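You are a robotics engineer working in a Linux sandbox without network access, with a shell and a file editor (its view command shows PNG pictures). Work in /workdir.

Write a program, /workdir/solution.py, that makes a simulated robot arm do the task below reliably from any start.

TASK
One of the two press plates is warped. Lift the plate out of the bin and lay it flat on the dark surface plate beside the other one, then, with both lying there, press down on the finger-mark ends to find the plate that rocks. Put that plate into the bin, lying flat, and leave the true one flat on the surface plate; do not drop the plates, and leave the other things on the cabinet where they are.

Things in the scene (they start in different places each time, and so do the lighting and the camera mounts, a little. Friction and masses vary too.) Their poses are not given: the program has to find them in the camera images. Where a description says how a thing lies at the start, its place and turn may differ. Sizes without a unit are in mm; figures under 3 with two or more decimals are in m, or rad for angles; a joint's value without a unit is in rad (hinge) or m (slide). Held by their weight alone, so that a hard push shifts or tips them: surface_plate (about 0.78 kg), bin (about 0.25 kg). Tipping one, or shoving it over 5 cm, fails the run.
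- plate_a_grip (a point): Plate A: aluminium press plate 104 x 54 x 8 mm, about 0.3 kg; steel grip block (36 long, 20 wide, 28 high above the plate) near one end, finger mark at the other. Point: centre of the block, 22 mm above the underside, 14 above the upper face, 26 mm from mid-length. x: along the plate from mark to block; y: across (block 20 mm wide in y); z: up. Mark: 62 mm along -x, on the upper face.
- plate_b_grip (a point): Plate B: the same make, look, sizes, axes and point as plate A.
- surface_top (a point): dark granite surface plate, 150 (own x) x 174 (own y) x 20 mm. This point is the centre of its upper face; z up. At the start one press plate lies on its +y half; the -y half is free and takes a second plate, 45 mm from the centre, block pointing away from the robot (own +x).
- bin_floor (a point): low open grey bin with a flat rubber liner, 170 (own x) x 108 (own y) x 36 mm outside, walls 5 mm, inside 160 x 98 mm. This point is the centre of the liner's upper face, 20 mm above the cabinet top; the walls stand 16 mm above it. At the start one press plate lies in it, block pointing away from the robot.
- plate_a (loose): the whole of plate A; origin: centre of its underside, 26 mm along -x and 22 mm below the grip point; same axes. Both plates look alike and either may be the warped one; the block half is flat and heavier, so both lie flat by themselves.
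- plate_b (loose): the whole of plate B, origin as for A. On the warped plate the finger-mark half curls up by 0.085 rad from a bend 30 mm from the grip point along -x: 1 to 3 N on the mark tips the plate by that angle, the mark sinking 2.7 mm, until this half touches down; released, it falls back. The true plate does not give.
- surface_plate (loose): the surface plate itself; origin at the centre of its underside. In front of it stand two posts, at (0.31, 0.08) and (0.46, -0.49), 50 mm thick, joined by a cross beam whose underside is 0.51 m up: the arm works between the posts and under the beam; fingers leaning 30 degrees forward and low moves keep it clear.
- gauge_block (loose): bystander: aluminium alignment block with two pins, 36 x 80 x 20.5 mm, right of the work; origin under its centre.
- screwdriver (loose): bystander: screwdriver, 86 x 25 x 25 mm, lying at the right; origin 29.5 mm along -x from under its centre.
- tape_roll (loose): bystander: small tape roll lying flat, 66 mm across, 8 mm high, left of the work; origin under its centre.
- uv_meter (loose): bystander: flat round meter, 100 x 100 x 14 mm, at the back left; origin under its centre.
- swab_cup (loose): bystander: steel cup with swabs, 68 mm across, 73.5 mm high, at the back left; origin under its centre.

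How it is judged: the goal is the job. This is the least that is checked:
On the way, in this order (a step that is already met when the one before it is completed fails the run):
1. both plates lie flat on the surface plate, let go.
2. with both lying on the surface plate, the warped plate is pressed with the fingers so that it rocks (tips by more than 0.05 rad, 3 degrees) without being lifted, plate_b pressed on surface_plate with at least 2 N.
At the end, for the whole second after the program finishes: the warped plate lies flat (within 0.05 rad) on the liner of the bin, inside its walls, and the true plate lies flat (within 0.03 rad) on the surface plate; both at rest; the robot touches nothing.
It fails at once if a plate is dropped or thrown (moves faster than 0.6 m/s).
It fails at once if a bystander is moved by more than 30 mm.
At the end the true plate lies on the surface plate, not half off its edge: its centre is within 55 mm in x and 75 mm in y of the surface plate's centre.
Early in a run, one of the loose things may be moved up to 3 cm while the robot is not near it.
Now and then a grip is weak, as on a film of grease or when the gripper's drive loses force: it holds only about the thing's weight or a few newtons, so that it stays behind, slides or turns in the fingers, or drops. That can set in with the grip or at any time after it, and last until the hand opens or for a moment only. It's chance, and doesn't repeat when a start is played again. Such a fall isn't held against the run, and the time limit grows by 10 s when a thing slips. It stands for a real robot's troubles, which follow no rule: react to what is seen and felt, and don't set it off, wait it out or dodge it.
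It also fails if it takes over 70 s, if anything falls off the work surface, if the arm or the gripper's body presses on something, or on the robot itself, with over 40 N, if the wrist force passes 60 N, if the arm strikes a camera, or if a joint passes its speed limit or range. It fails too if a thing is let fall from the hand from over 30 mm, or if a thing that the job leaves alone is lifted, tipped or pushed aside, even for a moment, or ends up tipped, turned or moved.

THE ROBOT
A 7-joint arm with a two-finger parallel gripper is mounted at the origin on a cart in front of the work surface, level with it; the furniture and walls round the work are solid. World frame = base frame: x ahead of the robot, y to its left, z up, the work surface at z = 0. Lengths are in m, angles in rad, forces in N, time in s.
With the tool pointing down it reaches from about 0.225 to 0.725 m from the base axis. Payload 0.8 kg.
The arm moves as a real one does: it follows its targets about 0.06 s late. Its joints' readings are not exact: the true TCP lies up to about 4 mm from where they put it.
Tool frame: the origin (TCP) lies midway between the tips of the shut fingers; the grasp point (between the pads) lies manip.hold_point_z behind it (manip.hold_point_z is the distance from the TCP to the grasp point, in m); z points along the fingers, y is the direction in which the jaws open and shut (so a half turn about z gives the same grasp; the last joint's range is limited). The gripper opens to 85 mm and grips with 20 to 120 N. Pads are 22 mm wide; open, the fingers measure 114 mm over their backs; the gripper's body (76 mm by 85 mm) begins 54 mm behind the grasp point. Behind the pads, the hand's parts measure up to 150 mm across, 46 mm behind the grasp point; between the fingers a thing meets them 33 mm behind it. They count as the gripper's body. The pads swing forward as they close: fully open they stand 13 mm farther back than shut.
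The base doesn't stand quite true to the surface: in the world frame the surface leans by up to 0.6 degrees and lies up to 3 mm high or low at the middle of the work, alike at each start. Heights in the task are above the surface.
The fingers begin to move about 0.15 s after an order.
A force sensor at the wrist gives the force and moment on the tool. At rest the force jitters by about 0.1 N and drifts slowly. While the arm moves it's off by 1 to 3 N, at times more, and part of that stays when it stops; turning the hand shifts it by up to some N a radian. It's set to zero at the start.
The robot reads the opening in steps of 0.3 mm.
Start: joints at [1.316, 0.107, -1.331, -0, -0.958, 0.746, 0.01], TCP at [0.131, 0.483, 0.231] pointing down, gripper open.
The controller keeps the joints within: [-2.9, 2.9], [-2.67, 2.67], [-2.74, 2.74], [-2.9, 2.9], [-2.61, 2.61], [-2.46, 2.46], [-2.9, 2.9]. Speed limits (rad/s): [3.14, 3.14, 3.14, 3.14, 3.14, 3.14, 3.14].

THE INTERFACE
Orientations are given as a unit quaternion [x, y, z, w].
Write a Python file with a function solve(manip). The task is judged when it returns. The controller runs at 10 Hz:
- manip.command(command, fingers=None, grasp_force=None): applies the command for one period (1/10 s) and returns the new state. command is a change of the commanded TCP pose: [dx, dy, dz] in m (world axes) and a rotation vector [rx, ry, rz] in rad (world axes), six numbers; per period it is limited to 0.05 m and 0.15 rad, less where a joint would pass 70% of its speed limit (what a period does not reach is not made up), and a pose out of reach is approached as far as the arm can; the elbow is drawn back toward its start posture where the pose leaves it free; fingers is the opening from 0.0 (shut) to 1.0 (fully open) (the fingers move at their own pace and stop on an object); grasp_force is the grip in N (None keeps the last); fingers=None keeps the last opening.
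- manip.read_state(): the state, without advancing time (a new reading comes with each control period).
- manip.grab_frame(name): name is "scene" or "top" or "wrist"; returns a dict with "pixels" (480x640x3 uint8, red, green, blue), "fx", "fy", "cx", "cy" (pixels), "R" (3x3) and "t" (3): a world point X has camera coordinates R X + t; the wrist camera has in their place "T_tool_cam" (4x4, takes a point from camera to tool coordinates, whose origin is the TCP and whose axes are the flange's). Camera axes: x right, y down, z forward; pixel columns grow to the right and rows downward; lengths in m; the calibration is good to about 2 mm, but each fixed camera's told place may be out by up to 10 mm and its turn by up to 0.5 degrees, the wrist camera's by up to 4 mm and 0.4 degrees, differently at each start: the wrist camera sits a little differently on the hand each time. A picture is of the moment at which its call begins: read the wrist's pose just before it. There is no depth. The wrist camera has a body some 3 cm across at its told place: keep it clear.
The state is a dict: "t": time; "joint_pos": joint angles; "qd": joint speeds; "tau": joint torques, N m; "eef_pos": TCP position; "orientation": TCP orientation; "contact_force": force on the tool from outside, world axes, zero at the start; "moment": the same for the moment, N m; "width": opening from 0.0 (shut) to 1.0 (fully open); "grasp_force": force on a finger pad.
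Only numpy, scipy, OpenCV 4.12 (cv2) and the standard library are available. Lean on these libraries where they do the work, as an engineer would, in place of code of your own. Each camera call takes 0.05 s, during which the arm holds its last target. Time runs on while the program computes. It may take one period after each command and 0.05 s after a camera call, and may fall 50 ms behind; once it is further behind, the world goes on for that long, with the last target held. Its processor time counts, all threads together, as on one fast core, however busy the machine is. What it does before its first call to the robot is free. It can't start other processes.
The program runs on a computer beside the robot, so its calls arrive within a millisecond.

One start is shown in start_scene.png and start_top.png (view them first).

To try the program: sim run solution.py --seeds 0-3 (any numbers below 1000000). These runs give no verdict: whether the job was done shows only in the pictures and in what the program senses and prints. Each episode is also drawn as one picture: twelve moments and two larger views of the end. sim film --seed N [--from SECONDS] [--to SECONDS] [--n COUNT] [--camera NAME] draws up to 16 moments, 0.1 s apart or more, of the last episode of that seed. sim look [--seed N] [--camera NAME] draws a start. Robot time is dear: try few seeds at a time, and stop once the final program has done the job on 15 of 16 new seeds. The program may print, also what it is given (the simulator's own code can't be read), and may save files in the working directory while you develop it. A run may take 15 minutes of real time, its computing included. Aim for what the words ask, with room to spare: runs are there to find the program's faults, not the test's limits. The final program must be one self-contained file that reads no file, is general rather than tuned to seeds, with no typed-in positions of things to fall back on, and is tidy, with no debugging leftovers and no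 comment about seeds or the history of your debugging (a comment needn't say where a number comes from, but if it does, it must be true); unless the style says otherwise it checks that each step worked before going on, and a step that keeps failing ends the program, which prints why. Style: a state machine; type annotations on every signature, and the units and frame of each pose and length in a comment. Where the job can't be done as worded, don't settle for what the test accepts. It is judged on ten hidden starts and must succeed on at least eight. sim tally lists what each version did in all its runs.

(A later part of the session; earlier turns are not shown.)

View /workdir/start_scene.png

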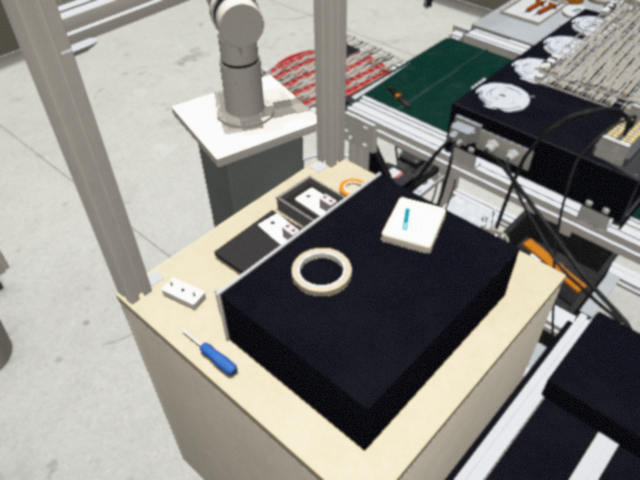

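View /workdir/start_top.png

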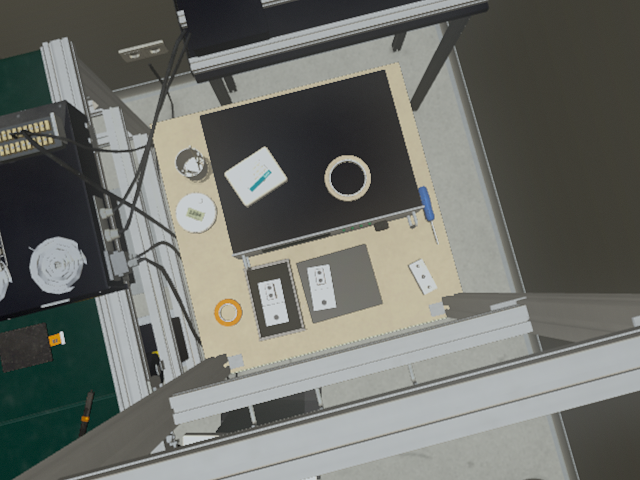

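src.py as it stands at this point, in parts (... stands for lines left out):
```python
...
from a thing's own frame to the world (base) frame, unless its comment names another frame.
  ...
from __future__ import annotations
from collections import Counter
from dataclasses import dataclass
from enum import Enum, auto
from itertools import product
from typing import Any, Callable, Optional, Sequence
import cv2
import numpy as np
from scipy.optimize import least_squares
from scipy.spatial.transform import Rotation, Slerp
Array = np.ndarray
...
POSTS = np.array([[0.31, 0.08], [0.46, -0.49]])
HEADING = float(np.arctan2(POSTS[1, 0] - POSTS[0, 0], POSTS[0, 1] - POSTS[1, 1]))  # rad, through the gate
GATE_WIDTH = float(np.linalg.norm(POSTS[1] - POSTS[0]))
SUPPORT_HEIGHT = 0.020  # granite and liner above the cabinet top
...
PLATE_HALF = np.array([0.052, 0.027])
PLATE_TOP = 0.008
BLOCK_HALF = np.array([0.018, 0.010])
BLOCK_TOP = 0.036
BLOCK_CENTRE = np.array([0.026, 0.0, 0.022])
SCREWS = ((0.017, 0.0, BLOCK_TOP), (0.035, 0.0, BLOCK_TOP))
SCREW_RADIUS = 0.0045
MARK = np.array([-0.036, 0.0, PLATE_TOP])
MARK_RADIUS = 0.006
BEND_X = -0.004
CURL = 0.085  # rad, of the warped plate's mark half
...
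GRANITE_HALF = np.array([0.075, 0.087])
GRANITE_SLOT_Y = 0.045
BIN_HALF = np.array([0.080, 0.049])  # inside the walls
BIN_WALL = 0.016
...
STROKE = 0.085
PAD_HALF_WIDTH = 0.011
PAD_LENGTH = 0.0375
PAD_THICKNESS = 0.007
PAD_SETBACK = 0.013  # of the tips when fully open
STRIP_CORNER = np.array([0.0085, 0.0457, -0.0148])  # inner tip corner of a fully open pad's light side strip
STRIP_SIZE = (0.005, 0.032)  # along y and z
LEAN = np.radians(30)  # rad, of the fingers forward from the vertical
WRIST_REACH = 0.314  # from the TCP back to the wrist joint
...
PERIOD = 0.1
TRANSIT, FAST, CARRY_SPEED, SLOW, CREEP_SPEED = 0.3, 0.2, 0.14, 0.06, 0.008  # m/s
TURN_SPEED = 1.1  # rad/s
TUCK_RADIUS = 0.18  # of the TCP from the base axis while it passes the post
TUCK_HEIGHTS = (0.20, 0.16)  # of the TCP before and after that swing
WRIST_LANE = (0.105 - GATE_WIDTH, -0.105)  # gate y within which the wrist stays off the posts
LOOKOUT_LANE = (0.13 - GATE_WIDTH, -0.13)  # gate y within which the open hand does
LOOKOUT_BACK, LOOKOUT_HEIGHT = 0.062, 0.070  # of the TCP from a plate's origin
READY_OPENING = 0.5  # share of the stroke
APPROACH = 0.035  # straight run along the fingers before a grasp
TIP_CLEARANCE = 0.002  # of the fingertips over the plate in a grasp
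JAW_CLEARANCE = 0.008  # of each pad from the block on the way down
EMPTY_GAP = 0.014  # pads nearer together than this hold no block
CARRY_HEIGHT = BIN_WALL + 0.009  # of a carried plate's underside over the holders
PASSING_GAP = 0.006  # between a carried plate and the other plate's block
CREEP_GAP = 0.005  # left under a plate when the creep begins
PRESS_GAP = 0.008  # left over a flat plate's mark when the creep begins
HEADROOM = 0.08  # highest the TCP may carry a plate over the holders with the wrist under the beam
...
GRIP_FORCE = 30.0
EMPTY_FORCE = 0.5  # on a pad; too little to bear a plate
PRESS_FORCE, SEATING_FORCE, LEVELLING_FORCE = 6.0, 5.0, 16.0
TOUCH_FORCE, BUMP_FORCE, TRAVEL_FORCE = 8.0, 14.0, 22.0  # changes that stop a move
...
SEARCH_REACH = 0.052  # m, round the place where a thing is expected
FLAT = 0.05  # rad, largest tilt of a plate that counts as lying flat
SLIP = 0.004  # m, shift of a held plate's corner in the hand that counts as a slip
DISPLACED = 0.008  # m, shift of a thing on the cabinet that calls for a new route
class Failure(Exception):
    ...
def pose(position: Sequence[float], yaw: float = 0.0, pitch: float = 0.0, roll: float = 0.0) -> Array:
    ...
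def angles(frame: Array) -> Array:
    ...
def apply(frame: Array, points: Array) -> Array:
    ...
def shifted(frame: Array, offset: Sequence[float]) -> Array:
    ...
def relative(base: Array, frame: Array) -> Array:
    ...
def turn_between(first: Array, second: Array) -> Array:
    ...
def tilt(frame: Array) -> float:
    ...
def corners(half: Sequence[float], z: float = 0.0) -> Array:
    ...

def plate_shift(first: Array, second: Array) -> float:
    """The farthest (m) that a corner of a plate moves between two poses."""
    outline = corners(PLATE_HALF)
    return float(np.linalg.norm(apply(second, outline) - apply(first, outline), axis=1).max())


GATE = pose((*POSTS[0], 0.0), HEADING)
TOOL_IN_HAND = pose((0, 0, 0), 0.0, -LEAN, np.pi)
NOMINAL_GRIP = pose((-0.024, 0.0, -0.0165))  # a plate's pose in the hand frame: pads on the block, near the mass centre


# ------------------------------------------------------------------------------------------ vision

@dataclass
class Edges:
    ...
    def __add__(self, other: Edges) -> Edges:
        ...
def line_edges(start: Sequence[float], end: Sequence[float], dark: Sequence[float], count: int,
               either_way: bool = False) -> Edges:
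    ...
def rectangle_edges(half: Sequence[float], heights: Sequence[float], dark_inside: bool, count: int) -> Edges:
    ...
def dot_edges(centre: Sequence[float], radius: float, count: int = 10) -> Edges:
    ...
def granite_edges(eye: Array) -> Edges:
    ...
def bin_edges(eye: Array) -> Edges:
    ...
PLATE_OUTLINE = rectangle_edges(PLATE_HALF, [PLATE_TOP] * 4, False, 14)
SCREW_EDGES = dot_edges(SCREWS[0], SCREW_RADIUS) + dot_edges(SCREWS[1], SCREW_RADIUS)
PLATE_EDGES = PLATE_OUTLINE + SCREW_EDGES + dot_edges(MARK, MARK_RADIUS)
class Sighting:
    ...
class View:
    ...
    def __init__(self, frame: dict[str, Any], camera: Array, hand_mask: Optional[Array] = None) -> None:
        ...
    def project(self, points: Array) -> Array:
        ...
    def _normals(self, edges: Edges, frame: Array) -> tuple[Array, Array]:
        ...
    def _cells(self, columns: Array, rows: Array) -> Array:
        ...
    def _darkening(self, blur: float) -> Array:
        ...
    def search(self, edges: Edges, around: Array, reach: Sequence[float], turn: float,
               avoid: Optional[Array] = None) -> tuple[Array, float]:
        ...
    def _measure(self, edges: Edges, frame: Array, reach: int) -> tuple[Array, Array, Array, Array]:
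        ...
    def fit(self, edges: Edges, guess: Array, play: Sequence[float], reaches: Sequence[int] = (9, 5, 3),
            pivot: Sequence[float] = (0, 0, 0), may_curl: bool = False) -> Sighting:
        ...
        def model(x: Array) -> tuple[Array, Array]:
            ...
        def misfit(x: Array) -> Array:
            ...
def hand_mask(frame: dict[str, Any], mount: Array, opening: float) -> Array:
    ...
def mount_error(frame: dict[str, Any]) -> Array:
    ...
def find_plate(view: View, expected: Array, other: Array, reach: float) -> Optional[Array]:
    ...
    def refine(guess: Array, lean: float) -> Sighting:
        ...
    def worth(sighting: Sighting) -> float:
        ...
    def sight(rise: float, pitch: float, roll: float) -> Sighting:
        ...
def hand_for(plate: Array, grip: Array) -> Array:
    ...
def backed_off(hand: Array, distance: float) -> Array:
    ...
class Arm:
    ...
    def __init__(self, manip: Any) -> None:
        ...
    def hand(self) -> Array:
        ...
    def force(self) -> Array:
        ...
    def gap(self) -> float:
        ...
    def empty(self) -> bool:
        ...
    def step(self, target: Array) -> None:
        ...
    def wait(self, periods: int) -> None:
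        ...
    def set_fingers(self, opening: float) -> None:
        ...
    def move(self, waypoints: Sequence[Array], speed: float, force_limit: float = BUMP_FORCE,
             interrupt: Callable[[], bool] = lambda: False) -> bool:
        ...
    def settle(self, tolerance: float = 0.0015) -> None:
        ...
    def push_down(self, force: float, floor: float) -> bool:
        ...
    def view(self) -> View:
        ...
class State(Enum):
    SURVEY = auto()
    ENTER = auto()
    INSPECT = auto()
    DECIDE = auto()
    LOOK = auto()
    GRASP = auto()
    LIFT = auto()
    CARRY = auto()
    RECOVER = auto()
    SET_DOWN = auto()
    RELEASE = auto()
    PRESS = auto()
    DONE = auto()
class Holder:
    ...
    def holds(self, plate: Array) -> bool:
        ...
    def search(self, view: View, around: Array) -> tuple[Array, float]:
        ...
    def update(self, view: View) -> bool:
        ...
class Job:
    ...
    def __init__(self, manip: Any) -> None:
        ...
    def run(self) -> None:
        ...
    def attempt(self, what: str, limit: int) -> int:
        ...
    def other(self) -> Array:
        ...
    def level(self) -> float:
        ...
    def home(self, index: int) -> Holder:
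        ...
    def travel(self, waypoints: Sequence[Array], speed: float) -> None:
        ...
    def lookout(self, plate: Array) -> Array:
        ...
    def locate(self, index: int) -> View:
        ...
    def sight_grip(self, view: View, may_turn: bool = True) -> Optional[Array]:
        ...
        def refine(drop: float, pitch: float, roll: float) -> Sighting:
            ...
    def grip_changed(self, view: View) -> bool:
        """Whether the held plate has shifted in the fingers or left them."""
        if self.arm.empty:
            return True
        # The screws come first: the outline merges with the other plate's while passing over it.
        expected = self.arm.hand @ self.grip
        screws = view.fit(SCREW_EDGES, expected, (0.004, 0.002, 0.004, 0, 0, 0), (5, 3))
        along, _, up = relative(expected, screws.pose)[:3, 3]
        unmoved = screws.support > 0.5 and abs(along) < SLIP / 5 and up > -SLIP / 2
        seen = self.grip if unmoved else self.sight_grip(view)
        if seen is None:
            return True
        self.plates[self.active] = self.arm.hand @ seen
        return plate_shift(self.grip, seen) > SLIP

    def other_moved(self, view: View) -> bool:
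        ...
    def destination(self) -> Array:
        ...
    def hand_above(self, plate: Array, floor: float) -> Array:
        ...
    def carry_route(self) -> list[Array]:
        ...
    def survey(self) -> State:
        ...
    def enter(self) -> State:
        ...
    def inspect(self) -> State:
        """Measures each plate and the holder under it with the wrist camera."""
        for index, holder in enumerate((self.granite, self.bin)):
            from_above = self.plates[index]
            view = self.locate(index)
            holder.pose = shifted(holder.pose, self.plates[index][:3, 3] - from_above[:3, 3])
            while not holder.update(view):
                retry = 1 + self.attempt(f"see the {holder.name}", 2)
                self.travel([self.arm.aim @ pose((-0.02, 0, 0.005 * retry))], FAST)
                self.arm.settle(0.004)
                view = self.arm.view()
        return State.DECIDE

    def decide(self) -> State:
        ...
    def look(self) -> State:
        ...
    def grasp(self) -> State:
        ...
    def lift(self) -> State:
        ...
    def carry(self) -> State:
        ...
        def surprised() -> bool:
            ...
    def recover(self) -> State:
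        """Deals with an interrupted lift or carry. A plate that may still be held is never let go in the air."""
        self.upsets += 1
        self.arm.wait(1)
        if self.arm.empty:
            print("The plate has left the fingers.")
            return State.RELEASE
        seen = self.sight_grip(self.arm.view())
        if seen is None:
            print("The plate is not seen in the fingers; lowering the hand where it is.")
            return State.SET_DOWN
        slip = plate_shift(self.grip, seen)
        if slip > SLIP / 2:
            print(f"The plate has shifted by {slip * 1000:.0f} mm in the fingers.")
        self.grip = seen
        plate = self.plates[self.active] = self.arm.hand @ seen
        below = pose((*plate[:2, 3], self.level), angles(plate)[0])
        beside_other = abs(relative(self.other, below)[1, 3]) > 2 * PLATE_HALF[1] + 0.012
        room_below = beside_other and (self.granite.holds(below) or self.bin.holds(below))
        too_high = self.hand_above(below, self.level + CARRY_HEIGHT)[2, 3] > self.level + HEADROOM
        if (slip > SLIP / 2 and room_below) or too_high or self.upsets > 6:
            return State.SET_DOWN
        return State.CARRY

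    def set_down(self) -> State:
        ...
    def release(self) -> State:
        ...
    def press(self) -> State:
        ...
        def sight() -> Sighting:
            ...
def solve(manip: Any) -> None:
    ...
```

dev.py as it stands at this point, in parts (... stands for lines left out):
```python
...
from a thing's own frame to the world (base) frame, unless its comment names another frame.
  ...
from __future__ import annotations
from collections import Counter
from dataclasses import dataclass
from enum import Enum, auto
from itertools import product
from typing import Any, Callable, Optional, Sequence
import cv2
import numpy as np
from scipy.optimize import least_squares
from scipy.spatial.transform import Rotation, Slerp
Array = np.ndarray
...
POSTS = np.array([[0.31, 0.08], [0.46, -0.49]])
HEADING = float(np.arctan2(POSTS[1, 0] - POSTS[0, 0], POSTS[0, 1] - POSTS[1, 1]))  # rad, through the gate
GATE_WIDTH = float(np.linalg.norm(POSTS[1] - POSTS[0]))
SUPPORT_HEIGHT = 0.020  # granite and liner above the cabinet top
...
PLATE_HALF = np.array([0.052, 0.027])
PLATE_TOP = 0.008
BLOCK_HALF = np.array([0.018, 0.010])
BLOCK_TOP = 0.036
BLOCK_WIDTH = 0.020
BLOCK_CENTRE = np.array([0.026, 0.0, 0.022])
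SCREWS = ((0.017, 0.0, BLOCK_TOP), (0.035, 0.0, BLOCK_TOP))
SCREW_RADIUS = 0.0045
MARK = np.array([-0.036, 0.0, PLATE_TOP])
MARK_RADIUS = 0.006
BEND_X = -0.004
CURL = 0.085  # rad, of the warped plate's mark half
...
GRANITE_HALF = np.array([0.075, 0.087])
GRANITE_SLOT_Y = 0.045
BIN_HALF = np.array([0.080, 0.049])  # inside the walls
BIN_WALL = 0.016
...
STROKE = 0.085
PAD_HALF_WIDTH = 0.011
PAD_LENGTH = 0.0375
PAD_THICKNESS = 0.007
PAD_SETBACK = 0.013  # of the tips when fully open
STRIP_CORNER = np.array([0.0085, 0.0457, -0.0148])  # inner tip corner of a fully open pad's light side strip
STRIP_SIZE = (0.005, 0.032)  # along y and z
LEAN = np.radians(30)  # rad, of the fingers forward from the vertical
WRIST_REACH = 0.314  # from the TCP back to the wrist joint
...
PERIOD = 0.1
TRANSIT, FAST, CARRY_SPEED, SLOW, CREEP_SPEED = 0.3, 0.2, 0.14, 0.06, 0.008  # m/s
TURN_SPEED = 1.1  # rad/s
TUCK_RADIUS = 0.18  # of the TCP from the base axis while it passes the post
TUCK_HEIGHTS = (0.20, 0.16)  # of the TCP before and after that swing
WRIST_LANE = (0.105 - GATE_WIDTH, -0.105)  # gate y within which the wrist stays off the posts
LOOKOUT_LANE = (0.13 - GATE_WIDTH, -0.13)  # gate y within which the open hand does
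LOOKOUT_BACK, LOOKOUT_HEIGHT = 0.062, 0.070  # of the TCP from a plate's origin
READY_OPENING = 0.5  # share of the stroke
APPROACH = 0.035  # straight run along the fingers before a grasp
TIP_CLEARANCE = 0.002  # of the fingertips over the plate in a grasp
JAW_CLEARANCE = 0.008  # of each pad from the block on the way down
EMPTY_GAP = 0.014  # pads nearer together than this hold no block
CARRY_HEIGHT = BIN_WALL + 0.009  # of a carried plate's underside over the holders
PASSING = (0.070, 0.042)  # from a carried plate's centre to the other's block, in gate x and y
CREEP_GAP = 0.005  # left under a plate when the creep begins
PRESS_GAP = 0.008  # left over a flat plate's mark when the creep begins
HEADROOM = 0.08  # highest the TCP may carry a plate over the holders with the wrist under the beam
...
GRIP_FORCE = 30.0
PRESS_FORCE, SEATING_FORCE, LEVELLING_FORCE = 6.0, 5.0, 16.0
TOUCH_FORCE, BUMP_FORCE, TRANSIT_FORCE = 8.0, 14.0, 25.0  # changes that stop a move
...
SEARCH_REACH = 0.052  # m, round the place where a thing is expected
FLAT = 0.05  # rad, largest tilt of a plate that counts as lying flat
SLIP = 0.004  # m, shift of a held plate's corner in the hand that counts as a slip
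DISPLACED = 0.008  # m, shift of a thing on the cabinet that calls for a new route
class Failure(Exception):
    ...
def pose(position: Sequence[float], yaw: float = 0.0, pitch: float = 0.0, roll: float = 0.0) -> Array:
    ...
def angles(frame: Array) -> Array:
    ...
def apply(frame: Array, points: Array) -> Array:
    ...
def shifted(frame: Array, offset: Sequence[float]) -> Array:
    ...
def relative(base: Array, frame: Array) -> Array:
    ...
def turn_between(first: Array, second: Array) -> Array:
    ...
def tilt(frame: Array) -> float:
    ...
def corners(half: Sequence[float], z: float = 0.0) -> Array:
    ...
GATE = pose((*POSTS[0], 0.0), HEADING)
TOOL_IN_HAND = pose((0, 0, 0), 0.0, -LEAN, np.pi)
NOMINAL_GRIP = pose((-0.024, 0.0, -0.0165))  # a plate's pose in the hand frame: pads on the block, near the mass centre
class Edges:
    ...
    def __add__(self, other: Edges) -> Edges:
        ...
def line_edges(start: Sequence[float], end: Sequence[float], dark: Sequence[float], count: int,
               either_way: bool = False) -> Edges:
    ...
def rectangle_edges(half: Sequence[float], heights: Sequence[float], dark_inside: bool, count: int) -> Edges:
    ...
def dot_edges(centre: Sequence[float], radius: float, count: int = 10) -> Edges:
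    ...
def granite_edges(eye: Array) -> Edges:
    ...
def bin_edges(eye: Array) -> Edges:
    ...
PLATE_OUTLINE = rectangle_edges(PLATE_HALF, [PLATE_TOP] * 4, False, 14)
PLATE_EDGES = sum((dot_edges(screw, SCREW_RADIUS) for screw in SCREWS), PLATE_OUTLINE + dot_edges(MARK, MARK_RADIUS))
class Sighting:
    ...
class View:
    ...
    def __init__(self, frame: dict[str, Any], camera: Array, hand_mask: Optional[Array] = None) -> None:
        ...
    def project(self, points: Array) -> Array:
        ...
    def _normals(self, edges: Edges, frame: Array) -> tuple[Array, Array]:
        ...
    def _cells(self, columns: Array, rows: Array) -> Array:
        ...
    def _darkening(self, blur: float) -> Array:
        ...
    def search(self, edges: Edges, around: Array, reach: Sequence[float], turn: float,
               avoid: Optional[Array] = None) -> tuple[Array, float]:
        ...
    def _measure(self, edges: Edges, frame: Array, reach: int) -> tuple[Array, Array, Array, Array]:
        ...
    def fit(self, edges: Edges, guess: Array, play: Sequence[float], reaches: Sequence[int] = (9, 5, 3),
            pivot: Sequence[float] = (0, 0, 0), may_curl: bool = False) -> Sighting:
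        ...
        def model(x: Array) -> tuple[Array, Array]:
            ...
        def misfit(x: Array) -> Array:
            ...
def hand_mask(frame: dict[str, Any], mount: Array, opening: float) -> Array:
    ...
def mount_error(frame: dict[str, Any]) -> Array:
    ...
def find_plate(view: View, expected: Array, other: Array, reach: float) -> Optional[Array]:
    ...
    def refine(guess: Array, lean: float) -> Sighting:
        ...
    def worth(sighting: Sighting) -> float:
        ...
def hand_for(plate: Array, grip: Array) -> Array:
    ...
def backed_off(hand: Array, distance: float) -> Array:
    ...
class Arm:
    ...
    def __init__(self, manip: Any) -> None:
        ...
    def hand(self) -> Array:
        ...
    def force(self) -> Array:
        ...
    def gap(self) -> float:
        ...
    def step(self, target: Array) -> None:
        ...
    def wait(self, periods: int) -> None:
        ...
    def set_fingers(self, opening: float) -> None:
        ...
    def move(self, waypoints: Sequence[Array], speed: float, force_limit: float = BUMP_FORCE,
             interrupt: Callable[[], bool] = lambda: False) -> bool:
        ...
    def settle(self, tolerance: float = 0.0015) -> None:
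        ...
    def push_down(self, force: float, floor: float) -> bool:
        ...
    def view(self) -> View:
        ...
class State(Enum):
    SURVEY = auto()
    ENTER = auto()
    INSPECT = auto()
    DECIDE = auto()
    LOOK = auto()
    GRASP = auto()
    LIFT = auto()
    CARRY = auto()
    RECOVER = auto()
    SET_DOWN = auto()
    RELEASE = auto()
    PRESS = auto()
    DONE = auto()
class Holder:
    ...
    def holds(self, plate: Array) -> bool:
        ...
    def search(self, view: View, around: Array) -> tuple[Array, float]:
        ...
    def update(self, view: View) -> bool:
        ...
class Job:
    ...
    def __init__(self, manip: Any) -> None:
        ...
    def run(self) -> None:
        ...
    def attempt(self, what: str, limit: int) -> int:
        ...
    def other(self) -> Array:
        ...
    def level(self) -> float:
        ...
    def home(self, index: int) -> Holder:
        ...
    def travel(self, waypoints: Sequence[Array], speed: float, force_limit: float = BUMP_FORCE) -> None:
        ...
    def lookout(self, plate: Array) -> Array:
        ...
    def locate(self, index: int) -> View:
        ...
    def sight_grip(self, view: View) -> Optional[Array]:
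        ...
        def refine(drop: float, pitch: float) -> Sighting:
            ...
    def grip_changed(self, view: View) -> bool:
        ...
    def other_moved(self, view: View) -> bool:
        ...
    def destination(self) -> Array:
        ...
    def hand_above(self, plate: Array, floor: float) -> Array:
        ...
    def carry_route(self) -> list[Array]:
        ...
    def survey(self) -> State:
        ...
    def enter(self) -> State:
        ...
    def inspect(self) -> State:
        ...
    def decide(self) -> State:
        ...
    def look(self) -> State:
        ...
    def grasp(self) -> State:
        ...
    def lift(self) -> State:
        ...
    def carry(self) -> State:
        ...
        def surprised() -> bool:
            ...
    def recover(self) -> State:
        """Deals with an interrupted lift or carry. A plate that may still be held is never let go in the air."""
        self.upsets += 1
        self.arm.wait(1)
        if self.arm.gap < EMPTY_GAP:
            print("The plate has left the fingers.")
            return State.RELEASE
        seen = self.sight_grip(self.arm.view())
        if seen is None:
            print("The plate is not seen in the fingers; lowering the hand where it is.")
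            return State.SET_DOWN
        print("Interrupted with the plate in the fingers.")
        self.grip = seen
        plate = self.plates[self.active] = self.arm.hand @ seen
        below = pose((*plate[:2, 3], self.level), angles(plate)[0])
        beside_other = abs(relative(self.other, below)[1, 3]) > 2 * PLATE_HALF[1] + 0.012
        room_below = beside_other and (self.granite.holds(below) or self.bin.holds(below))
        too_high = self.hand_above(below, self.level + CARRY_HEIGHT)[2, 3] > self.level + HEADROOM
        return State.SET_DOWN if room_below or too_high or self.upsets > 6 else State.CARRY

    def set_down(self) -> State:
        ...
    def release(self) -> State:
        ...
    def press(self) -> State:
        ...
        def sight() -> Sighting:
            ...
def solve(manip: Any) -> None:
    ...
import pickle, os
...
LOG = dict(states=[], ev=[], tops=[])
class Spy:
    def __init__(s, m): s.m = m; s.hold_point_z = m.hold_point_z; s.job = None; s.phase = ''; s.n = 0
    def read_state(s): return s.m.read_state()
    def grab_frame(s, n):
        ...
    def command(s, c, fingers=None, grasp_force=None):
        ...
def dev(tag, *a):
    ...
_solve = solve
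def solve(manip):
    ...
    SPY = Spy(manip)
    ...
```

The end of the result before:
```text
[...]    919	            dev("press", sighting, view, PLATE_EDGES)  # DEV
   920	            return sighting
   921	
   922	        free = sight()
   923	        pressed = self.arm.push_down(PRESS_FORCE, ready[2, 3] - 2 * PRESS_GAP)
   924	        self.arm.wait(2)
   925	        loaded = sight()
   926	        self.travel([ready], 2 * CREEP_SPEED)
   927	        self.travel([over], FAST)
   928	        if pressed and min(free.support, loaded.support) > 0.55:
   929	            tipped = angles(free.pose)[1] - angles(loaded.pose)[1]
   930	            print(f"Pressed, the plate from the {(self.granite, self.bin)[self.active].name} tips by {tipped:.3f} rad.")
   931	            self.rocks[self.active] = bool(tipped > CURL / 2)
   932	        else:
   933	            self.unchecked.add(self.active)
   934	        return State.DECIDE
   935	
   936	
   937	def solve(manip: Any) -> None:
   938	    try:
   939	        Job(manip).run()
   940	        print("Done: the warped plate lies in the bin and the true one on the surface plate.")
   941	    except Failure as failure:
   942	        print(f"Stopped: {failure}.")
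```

```bash
cd /workdir; python3 - <<'E'
s=open('src.py').read()
def rep(a,b):
    global s
    assert s.count(a)==1,(a,s.count(a));s=s.replace(a,b)
def between(a,b,new):
    global s
    i=s.index(a);j=s.index(b,i);s=s[:i]+new+s[j:]
between('''        if self.arm.empty:
            print("The plate has left''','''            print("The plate is not seen''','''        seen = self.sight_grip(self.arm.view()) if self.arm.gap > EMPTY_GAP else None
        if seen is None and self.arm.empty:
            print("The plate has left the fingers.")
            return State.RELEASE
        if seen is None:
''')
rep("        if self.arm.empty:\n            return True\n","        if self.arm.gap < EMPTY_GAP:\n            return True\n")
rep("            while not holder.update(view):\n","""            if tilt(self.plates[index]) > FLAT:  # then its height is not the holder's
                holder.pose[2, 3] = self.granite.pose[2, 3]
            while not holder.update(view):
""")
rep("NOMINAL_GRIP = pose((-0.024, 0.0, -0.0165))  # a plate's pose in the hand frame: pads on the block, near the mass centre",
    "NOMINAL_GRIP = pose((-0.024, 0.0, -0.0165))  # a plate's pose in the hand frame, with the pads on its block")
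rep("GATE = pose((*POSTS[0], 0.0), HEADING)\nTOOL_IN_HAND = pose((0, 0, 0), 0.0, -LEAN, np.pi)","GATE = pose((*POSTS[0], 0.0), HEADING)  # the gate frame's pose\nTOOL_IN_HAND = pose((0, 0, 0), 0.0, -LEAN, np.pi)  # the tool frame's pose in the hand frame")
open('src.py','w').write(s)
E
sed -n 278,696p src.py; python3 - <<'E'
import glob,pickle,numpy as np,src
from src import *
src.dev=lambda *a:None
ps=sorted(glob.glob('/workdir/d/p0*'),key=lambda p:int(p[:-4].split('_')[-1]))
for k,p in enumerate(ps):
    s,fr=pickle.load(open(p,'rb'))
    class M:
        def read_state(x): return s
        def grab_frame(x,n): return fr[n]
    j=Job(M());j.survey();print(k,p[-12:],int(abs(fr['top']['t'][0])*1e6),[relative(GATE,h.pose)[1,3].round(3) for h in (j.granite,j.bin)])
E
```

```text
        best, best_score = around, -1.0
        for yaw in np.linspace(-turn, turn, 2 * round(turn / 0.06) + 1):
            frame = around.copy()
            frame[:3, :3] = pose((0, 0, 0), yaw)[:3, :3] @ around[:3, :3]
            normals = self._normals(edges, frame)[1].astype(np.float32)
            arms = (edges.points @ (self.to_camera @ frame)[:3, :3].T).astype(np.float32)
            x, y, z = (origins[:, None, i] + arms[None, :, i] for i in range(3))
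            cells = self._cells(fx * x / z + cx, fy * y / z + cy)
            scores = (slopes[0].take(cells) @ normals[:, 0] + slopes[1].take(cells) @ normals[:, 1]) / len(arms)
            if scores.max() > best_score:
                frame[:3, 3] = places[scores.argmax()]
                best, best_score = frame, float(scores.max())
        return best, best_score

    def _measure(self, edges: Edges, frame: Array, reach: int) -> tuple[Array, Array, Array, Array]:
        """Looks for each edge within `reach` px: pixels found, normals, which were found, which in view."""
        pixels, normals = self._normals(edges, frame)
        offsets = np.arange(-reach - 2, reach + 3)
        probes = (pixels[:, None] + normals[:, None] * offsets[:, None]).astype(np.float32)
        profile = cv2.remap(self.gray, probes, None, cv2.INTER_LINEAR, borderMode=cv2.BORDER_REPLICATE)
        fall = profile[:, :-2] - profile[:, 2:]
        fall[edges.either_way] = np.abs(fall[edges.either_way])
        contrast = fall[:, 1:-1] / (profile[:, 2:-2] + 30)
        steepest = fall[:, 1:-1] >= np.maximum(fall[:, :-2], fall[:, 2:])
        peak = 1 + np.argmax(steepest * contrast * (1 - 0.5 * (offsets[2:-2] / reach) ** 2), axis=1)
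        rows = np.arange(len(peak))
        before, top, after = (fall[rows, peak + i] for i in (-1, 0, 1))
        fraction = np.clip(0.5 * (after - before) / np.maximum(2 * top - before - after, 1e-3), -1, 1)
        in_view = self.free.take(self._cells(*pixels.T))
        found = in_view & (top > 6 + 0.06 * profile[rows, peak + 1])
        return pixels + normals * (offsets[peak + 1] + fraction)[:, None], normals, found, in_view

    def fit(self, edges: Edges, guess: Array, play: Sequence[float], reaches: Sequence[int] = (9, 5, 3),
            pivot: Sequence[float] = (0, 0, 0), may_curl: bool = False) -> Sighting:
        """Refines a pose so that the model's edges fall on the picture's.

        `play` is how far the guess may be out along (m) and about (rad) its own axes at `pivot`
        (m, own frame); `reaches` (px) are the search lengths of the successive rounds.
        """
        scale = np.append(play, CURL)
        lever = np.maximum(BEND_X - edges.points[:, 0], 0) * may_curl

        def model(x: Array) -> tuple[Array, Array]:
            change = x * scale
            motion = np.eye(4)
            motion[:3, :3] = cv2.Rodrigues(change[3:6])[0]
            motion[:3, 3] = change[:3] + pivot - motion[:3, :3] @ pivot
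            return guess @ motion, edges.points + np.outer(lever * change[6], [0, 0, 1])

        def misfit(x: Array) -> Array:
            errors = np.sum((self.project(apply(*model(x))) - seen) * normals, axis=1)
            return np.append(errors[found], x)

        x = np.zeros(7)
        for reach in reaches:
            frame, points = model(x)
            bent = Edges(points, edges.along, edges.dark, edges.either_way)
            seen, normals, found, in_view = self._measure(bent, frame, reach)
            x = least_squares(misfit, x, loss="cauchy", f_scale=reach / 4, ftol=1e-3, max_nfev=8).x
        self.last = x * scale  # DEV
        on_edge = np.count_nonzero(np.abs(misfit(x)[:-7]) < 1.0)
        return Sighting(model(x)[0], on_edge / max(np.count_nonzero(in_view), 1), float(in_view.mean()))


def hand_mask(frame: dict[str, Any], mount: Array, opening: float) -> Array:
    """Pixels of a wrist picture that the hand may cover; `mount` is the camera's pose in the tool frame."""
    mask = np.zeros(frame["pixels"].shape[:2], np.uint8)
    gap = opening * STROKE / 2 - 0.0005  # m
    tip = 0.001 - PAD_SETBACK * opening ** 2.5  # m, tool z
    root = tip - PAD_LENGTH - 0.004
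    finger = np.array([[x, y, z] for x in (-PAD_HALF_WIDTH, STRIP_CORNER[0])
                       for y, z in ((gap, tip), (gap + 0.014, tip), (gap, -0.07), (gap + 0.04, -0.07))])
    linkage = np.array([[STRIP_CORNER[0], y, z] for y in (-0.08, 0.08) for z in (root, -0.10)])
    for part in (finger, finger * [1, -1, 1], linkage):
        local = apply(np.linalg.inv(mount), part)
        pixels = local[:, :2] / local[:, 2:] * [frame["fx"], frame["fy"]] + [frame["cx"], frame["cy"]]
        cv2.fillConvexPoly(mask, cv2.convexHull(pixels.astype(np.int32)), 1)
    return mask


def mount_error(frame: dict[str, Any]) -> Array:
    """Where the fully open pads appear in a wrist picture, less where they are (tool frame, m)."""
    view = View(frame, frame["T_tool_cam"])
    flanks, tips = [], []
    for side in (-1, 1):
        corner = STRIP_CORNER * [1, side, 1]
        flanks.append(line_edges(corner, corner - [0, 0, STRIP_SIZE[1]], [0, -side, 0], 10))
        tips.append(line_edges(corner, corner + [0, side * STRIP_SIZE[0], 0], [0, 0, 1], 5, either_way=True))
    both_flanks = flanks[0] + flanks[1]
    across = view.fit(both_flanks, np.eye(4), (0.003, 0.003, 0, 0, 0, 0), (16, 8)).pose
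    return view.fit(both_flanks + tips[0] + tips[1], across, (0.003, 0.003, 0.003, 0, 0, 0), (7, 3)).pose[:3, 3]


def find_plate(view: View, expected: Array, other: Array, reach: float) -> Optional[Array]:
    """Pose of the plate within `reach` (m) of the level pose `expected`, however it leans; not `other`."""
    def refine(guess: Array, lean: float) -> Sighting:
        return view.fit(PLATE_EDGES, guess, (0.01, 0.01, 0.01, lean, lean, 0.1), may_curl=True)

    def worth(sighting: Sighting) -> float:
        distinct = np.linalg.norm((sighting.pose - other)[:2, 3]) > PLATE_HALF[1]
        return sighting.support * (distinct and sighting.in_view > 0.55)

    def sight(rise: float, pitch: float, roll: float) -> Sighting:
        around = shifted(expected, (0, 0, rise)) @ pose((0, 0, 0), 0.0, pitch, roll)
        return refine(view.search(PLATE_EDGES, around, (reach, reach), 0.42, other[:3, 3])[0], 0.15)

    best = sight(0.0, 0.0, 0.0)
    for start in product((0.01, -0.012), (0.0, -0.22, 0.22), (0.0, -0.25, 0.25, -0.5, 0.5)):
        if worth(best) > 0.8:
            break
        best = max(best, sight(*start), key=worth)
    dev("find", best, view, PLATE_EDGES)  # DEV
    if worth(best) < 0.6:
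        return None
    if tilt(best.pose) > FLAT:
        return best.pose
    return refine(pose(best.pose[:3, 3], angles(best.pose)[0]), 0.0).pose


# ------------------------------------------------------------------------------------------ motion

def hand_for(plate: Array, grip: Array) -> Array:
    """Hand pose that has a plate at `plate`, when `grip` is the plate's pose in the hand frame.

    The block's centre is put in its place; the turn is limited to keep the wrist off posts and beam.
    """
    ideal = plate @ np.linalg.inv(grip)
    yaw, pitch, roll = angles(relative(GATE, ideal))
    room = np.array(WRIST_LANE) - relative(GATE, ideal)[1, 3]  # m, for the wrist to the right and left
    back, up = WRIST_REACH * np.sin(LEAN), WRIST_REACH * np.cos(LEAN)
    yaw = np.clip(np.clip(yaw, -0.5, 0.5), -room[1] / back, -room[0] / back)
    room += yaw * back
    roll = np.clip(np.clip(roll, -0.3, 0.3), -room[1] / up, -room[0] / up)
    hand = pose((0, 0, 0), HEADING + yaw, np.clip(pitch, -0.25, 0.0), roll)
    return shifted(hand, apply(plate, BLOCK_CENTRE) - apply(hand @ grip, BLOCK_CENTRE))


def backed_off(hand: Array, distance: float) -> Array:
    """The hand pose drawn back along the fingers by `distance` (m)."""
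    return hand @ pose(-distance * TOOL_IN_HAND[:3, 2])


class Arm:
    """Moves the hand and takes wrist pictures."""

    def __init__(self, manip: Any) -> None:
        self.manip = manip
        self.state = manip.read_state()
        self.aim = self.hand  # the commanded hand pose, as far as it is known
        self.opening = 1.0
        self.mount_error = np.zeros(3)  # m, tool frame

    @property
    def hand(self) -> Array:
        """The hand's measured pose."""
        tool = pose(self.state["eef_pos"])
        tool[:3, :3] = Rotation.from_quat(self.state["orientation"]).as_matrix()
        return tool @ TOOL_IN_HAND.T

    @property
    def force(self) -> Array:
        """Force on the hand (N, world axes), with the sensor's drift."""
        return np.asarray(self.state["contact_force"])

    @property
    def gap(self) -> float:
        """Distance between the pads (m)."""
        return self.state["width"] * STROKE

    @property
    def empty(self) -> bool:
        """Whether the closing fingers have nothing between them."""
        return self.gap < EMPTY_GAP or self.state["grasp_force"] < EMPTY_FORCE

    def step(self, target: Array) -> None:
        """One control period toward the hand pose `target`."""
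        change = np.append(target[:3, 3] - self.aim[:3, 3], turn_between(self.aim, target))
        self.state = self.manip.command(change, fingers=self.opening, grasp_force=GRIP_FORCE)
        self.aim = target

    def wait(self, periods: int) -> None:
        for _ in range(periods):
            self.step(self.aim)

    def set_fingers(self, opening: float) -> None:
        """Moves the fingers (0 shut, 1 open) and waits until they have stopped."""
        self.opening = opening
        self.wait(3)
        for _ in range(10):
            before = self.gap
            self.wait(1)
            if abs(self.gap - before) < 0.0007:
                return

    def move(self, waypoints: Sequence[Array], speed: float, force_limit: float = BUMP_FORCE,
             interrupt: Callable[[], bool] = lambda: False) -> bool:
        """Follows hand poses at `speed` (m/s); False if stopped by a force (N) or by `interrupt`."""
        route = np.array([self.aim, *waypoints])
        periods = [max(np.linalg.norm(b[:3, 3] - a[:3, 3]) / speed,
                       np.linalg.norm(turn_between(a, b)) / TURN_SPEED, 1e-4) / PERIOD
                   for a, b in zip(route, route[1:])]
        knots = np.append(0.0, np.cumsum(periods))
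        ticks = np.linspace(0.0, knots[-1], int(np.ceil(knots[-1])) + 1)
        ticks = np.convolve(np.pad(ticks, (1, 2), mode="edge"), np.ones(3) / 3, "valid").clip(0, knots[-1])
        turns = Slerp(knots, Rotation.from_matrix(route[:, :3, :3]))(ticks).as_matrix()
        free_force = self.force
        for tick, turn in zip(ticks, turns):
            target = pose([np.interp(tick, knots, route[:, axis, 3]) for axis in range(3)])
            target[:3, :3] = turn
            self.step(target)
            if np.linalg.norm(self.force - free_force) > force_limit:
                self.step(self.hand)
                return False
            if interrupt():
                return False
        return True

    def settle(self, tolerance: float = 0.0015) -> None:
        """Waits until the hand rests within `tolerance` (m) of its aim, working off an error that stays."""
        goal, free_force = self.aim, self.force
        for period in range(10):
            before = self.hand
            self.step(goal)
            error = self.hand[:3, 3] - goal[:3, 3]
            resting = np.linalg.norm(self.hand[:3, 3] - before[:3, 3]) < 0.0007
            touching = np.linalg.norm(self.force - free_force) > TOUCH_FORCE
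            if touching or (resting and np.linalg.norm(error) < tolerance):
                return
            if resting and period >= 4 and period % 2 == 0:
                self.aim = self.hand

    def push_down(self, force: float, floor: float) -> bool:
        """Creeps down until the hand meets `force` (N); False if it gets to the world height `floor` (m)."""
        free_force = self.force[2]
        while self.force[2] - free_force < force:
            if self.aim[2, 3] < floor:
                return False
            self.step(shifted(self.aim, (0, 0, -CREEP_SPEED * PERIOD)))
        return True

    def view(self) -> View:
        """A wrist picture, placed in the world frame."""
        self.state = self.manip.read_state()
        frame = self.manip.grab_frame("wrist")
        mount = shifted(frame["T_tool_cam"], -self.mount_error)
        return View(frame, self.hand @ TOOL_IN_HAND @ mount, hand_mask(frame, mount, self.state["width"]))


# -------------------------------------------------------------------------------------------- task

class State(Enum):
    SURVEY = auto()
    ENTER = auto()
    INSPECT = auto()
    DECIDE = auto()
    LOOK = auto()
    GRASP = auto()
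    LIFT = auto()
    CARRY = auto()
    RECOVER = auto()
    SET_DOWN = auto()
    RELEASE = auto()
    PRESS = auto()
    DONE = auto()


@dataclass
class Holder:
    """The surface plate or the bin."""
    name: str
    edges: Callable[[Array], Edges]
    leeway: tuple[float, float]  # m, holder frame: how far off centre a plate's centre may lie
    pose: Array

    def holds(self, plate: Array) -> bool:
        """Whether a plate at that pose lies flat on it."""
        offset = np.abs(relative(self.pose, plate)[:3, 3])
        return tilt(plate) < FLAT and bool(np.all(offset < (*self.leeway, 0.006)))

    def search(self, view: View, around: Array) -> tuple[Array, float]:
        """Its likeliest pose near `around`, and the score of the match."""
        edges = self.edges(apply(np.linalg.inv(around), view.eye))
        return view.search(edges, around, (SEARCH_REACH, SEARCH_REACH), 0.3)

    def update(self, view: View) -> bool:
        """Takes its pose from the picture, if it is seen well there."""
        rough = self.search(view, self.pose)[0]
        edges = self.edges(apply(np.linalg.inv(rough), view.eye))
        sighting = view.fit(edges, rough, (0.01, 0.01, 0.002, 0, 0, 0.1))
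        dev(self.name, sighting, view, edges)  # DEV
        seen = sighting.support > 0.5 and sighting.in_view > 0.4
        if seen:
            self.pose = shifted(sighting.pose, (0, 0, self.pose[2, 3] - sighting.pose[2, 3]))
        return seen


class Job:
    """The state machine: each state is the method of the same name, and returns the next state."""

    def __init__(self, manip: Any) -> None:
        self.manip = manip
        self.arm = Arm(manip)
        self.granite = Holder("surface plate", granite_edges, (0.030, 0.068), np.eye(4))
        self.bin = Holder("bin", bin_edges, (0.022, 0.016), np.eye(4))
        self.plates: list[Array] = []  # poses: first the plate found on the granite, then the one in the bin
        self.active = 1  # index of the plate being dealt with
        self.unchecked: set[int] = set()  # plates that may have moved since they were last seen
        self.rocks: dict[int, bool] = {}  # outcome of each plate's press test
        self.warped: Optional[int] = None
        self.grip = NOMINAL_GRIP  # the held plate's pose in the hand frame
        self.upsets = 0  # interruptions since the held plate was grasped
        self.tries: Counter[str] = Counter()

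    def run(self) -> None:
        state = State.SURVEY
        while state is not State.DONE:
            dev(state.name, self)  # DEV
            state = getattr(self, state.name.lower())()

    def attempt(self, what: str, limit: int) -> int:
        """Counts a try and returns how many went before it; gives up after `limit` of them."""
        if self.tries[what] >= limit:
            raise Failure(f"could not {what} in {limit} tries")
        self.tries[what] += 1
        return self.tries[what] - 1

    @property
    def other(self) -> Array:
        """Pose of the plate that is not being dealt with."""
        return self.plates[1 - self.active]

    @property
    def level(self) -> float:
        """World height (m) of the faces the plates lie on."""
        return max(self.granite.pose[2, 3], self.bin.pose[2, 3])

    def home(self, index: int) -> Holder:
        """Where a plate belongs at this stage of the job."""
        return self.bin if index == self.warped else self.granite

    def travel(self, waypoints: Sequence[Array], speed: float) -> None:
        """Moves through free space along hand poses at `speed` (m/s)."""
        if not self.arm.move(waypoints, speed, TRAVEL_FORCE):
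            raise Failure("the hand met something in free space")

    # Seeing the plates.

    def lookout(self, plate: Array) -> Array:
        """Hand pose from which all of a plate at that pose shows ahead of the fingertips."""
        ahead, aside = relative(GATE, plate)[:2, 3]
        spot = GATE @ pose((ahead - LOOKOUT_BACK, np.clip(aside, *LOOKOUT_LANE), 0))
        return shifted(spot, (0, 0, self.level + LOOKOUT_HEIGHT))

    def locate(self, index: int) -> View:
        """Goes to look at a plate and updates its pose; tries other viewpoints if it is not seen well."""
        self.arm.opening = READY_OPENING
        for retry, offset in enumerate(((0, 0, 0), (-0.02, 0.02, 0), (-0.02, -0.02, 0), (-0.04, 0, 0.01))):
            last = self.plates[index]
            expected = pose((*last[:2, 3], self.level), np.clip(angles(last)[0], HEADING - 0.3, HEADING + 0.3))
            self.travel([self.lookout(expected @ pose(offset[:2] + (0,))) @ pose((0, 0, offset[2]))], FAST)
            self.arm.settle(0.004)
            view = self.arm.view()
            found = find_plate(view, expected, self.plates[1 - index], SEARCH_REACH * (1 + retry / 2))
            if found is not None:
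                self.plates[index] = found
                self.unchecked.discard(index)
                return view
        raise Failure("a plate is not to be seen")

    def sight_grip(self, view: View, may_turn: bool = True) -> Optional[Array]:
        """The held plate's pose in the hand frame, or None if it is not seen between the fingers."""
        hand = self.arm.hand
        play = (0.004, 0.002, 0.004) + ((0.08, 0.08, 0.03) if may_turn else (0, 0, 0.01))

        def refine(drop: float, pitch: float, roll: float) -> Sighting:
            turned = pose(BLOCK_CENTRE - [0, 0, drop], 0.0, pitch, roll) @ pose(-BLOCK_CENTRE)
            return view.fit(PLATE_EDGES, hand @ self.grip @ turned, play, pivot=BLOCK_CENTRE)

        best = refine(0.0, 0.0, 0.0)
        for start in product((0.0, 0.01), (0.0, -0.2, -0.4, 0.2), (0.0, -0.15, 0.15)):
            if best.support > 0.8 or not may_turn:
                break
            best = max(best, refine(*start), key=lambda sighting: sighting.support)
        dev("grip", best, view, PLATE_EDGES, relative(hand, best.pose))  # DEV
        screws = view.fit(SCREW_EDGES, best.pose, (0.001, 0.001, 0.001, 0, 0, 0), (3,))
        credible = best.support > 0.5 and screws.support * screws.in_view > 0.55
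        return relative(hand, best.pose) if credible else None

    def grip_changed(self, view: View) -> bool:
        """Whether the held plate has shifted in the fingers or left them."""
        if self.arm.gap < EMPTY_GAP:
            return True
        # The screws come first: the outline merges with the other plate's while passing over it.
        expected = self.arm.hand @ self.grip
        screws = view.fit(SCREW_EDGES, expected, (0.004, 0.002, 0.004, 0, 0, 0), (5, 3))
        along, _, up = relative(expected, screws.pose)[:3, 3]
        unmoved = screws.support > 0.5 and abs(along) < SLIP / 5 and up > -SLIP / 2
        seen = self.grip if unmoved else self.sight_grip(view)
        if seen is None:
            return True
        self.plates[self.active] = self.arm.hand @ seen
        return plate_shift(self.grip, seen) > SLIP

    def other_moved(self, view: View) -> bool:
        """Whether the picture clearly shows the other plate away from where it was; if so, notes where."""
        rough = view.search(PLATE_EDGES, self.other, (0.04, 0.04), 0.18, self.plates[self.active][:3, 3])[0]
        sighting = view.fit(PLATE_EDGES, rough, (0.005, 0.005, 0, 0, 0, 0.1), (7, 3), may_curl=True)
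        moved = np.linalg.norm(sighting.pose[:3, 3] - self.other[:3, 3]) > DISPLACED
        dev("other", sighting, view, PLATE_EDGES)  # DEV
        if moved and sighting.support > 0.75 and sighting.in_view > 0.4:
            self.plates[1 - self.active] = sighting.pose
            return True
        return False

    # Planning.

    def destination(self) -> Array:
        """Pose at which to lay the active plate: mid-bin, or the half of the granite the other leaves free."""
        if self.active == self.warped:
0 p0_0_889.pkl 129613 [np.float64(-0.262), np.float64(-0.421)]
1 p0_2_890.pkl 130913 [np.float64(-0.33), np.float64(-0.153)]
2 p0_3_893.pkl 122428 [np.float64(-0.23), np.float64(-0.389)]
3 p0_1_899.pkl 138643 [np.float64(-0.366), np.float64(-0.197)]
4 0_6_1181.pkl 127942 [np.float64(-0.238), np.float64(-0.405)]
5 0_4_1182.pkl 131684 [np.float64(-0.43), np.float64(-0.153)]
6 0_5_1183.pkl 169508 [np.float64(-0.262), np.float64(-0.429)]
7 0_7_1186.pkl 158486 [np.float64(-0.366), np.float64(-0.181)]
8 0_9_1214.pkl 137152 [np.float64(-0.202), np.float64(-0.429)]
9 _10_1217.pkl 129972 [np.float64(-0.422), np.float64(-0.269)]
10 0_8_1220.pkl 143076 [np.float64(-0.246), np.float64(-0.417)]
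11 _11_1224.pkl 147258 [np.float64(-0.166), np.float64(-0.325)]
12 _12_1247.pkl 159033 [np.float64(-0.418), np.float64(-0.137)]
13 _14_1248.pkl 119089 [np.float64(-0.306), np.float64(-0.137)]
14 _13_1253.pkl 121389 [np.float64(-0.422), np.float64(-0.149)]
15 _15_1256.pkl 129976 [np.float64(-0.23), np.float64(-0.413)]
16 _18_1279.pkl 143147 [np.float64(-0.454), np.float64(-0.225)]
17 _16_1282.pkl 122641 [np.float64(-0.214), np.float64(-0.393)]
18 _17_1285.pkl 120810 [np.float64(-0.374), np.float64(-0.201)]
19 _19_1288.pkl 128209 [np.float64(-0.418), np.float64(-0.245)]
```

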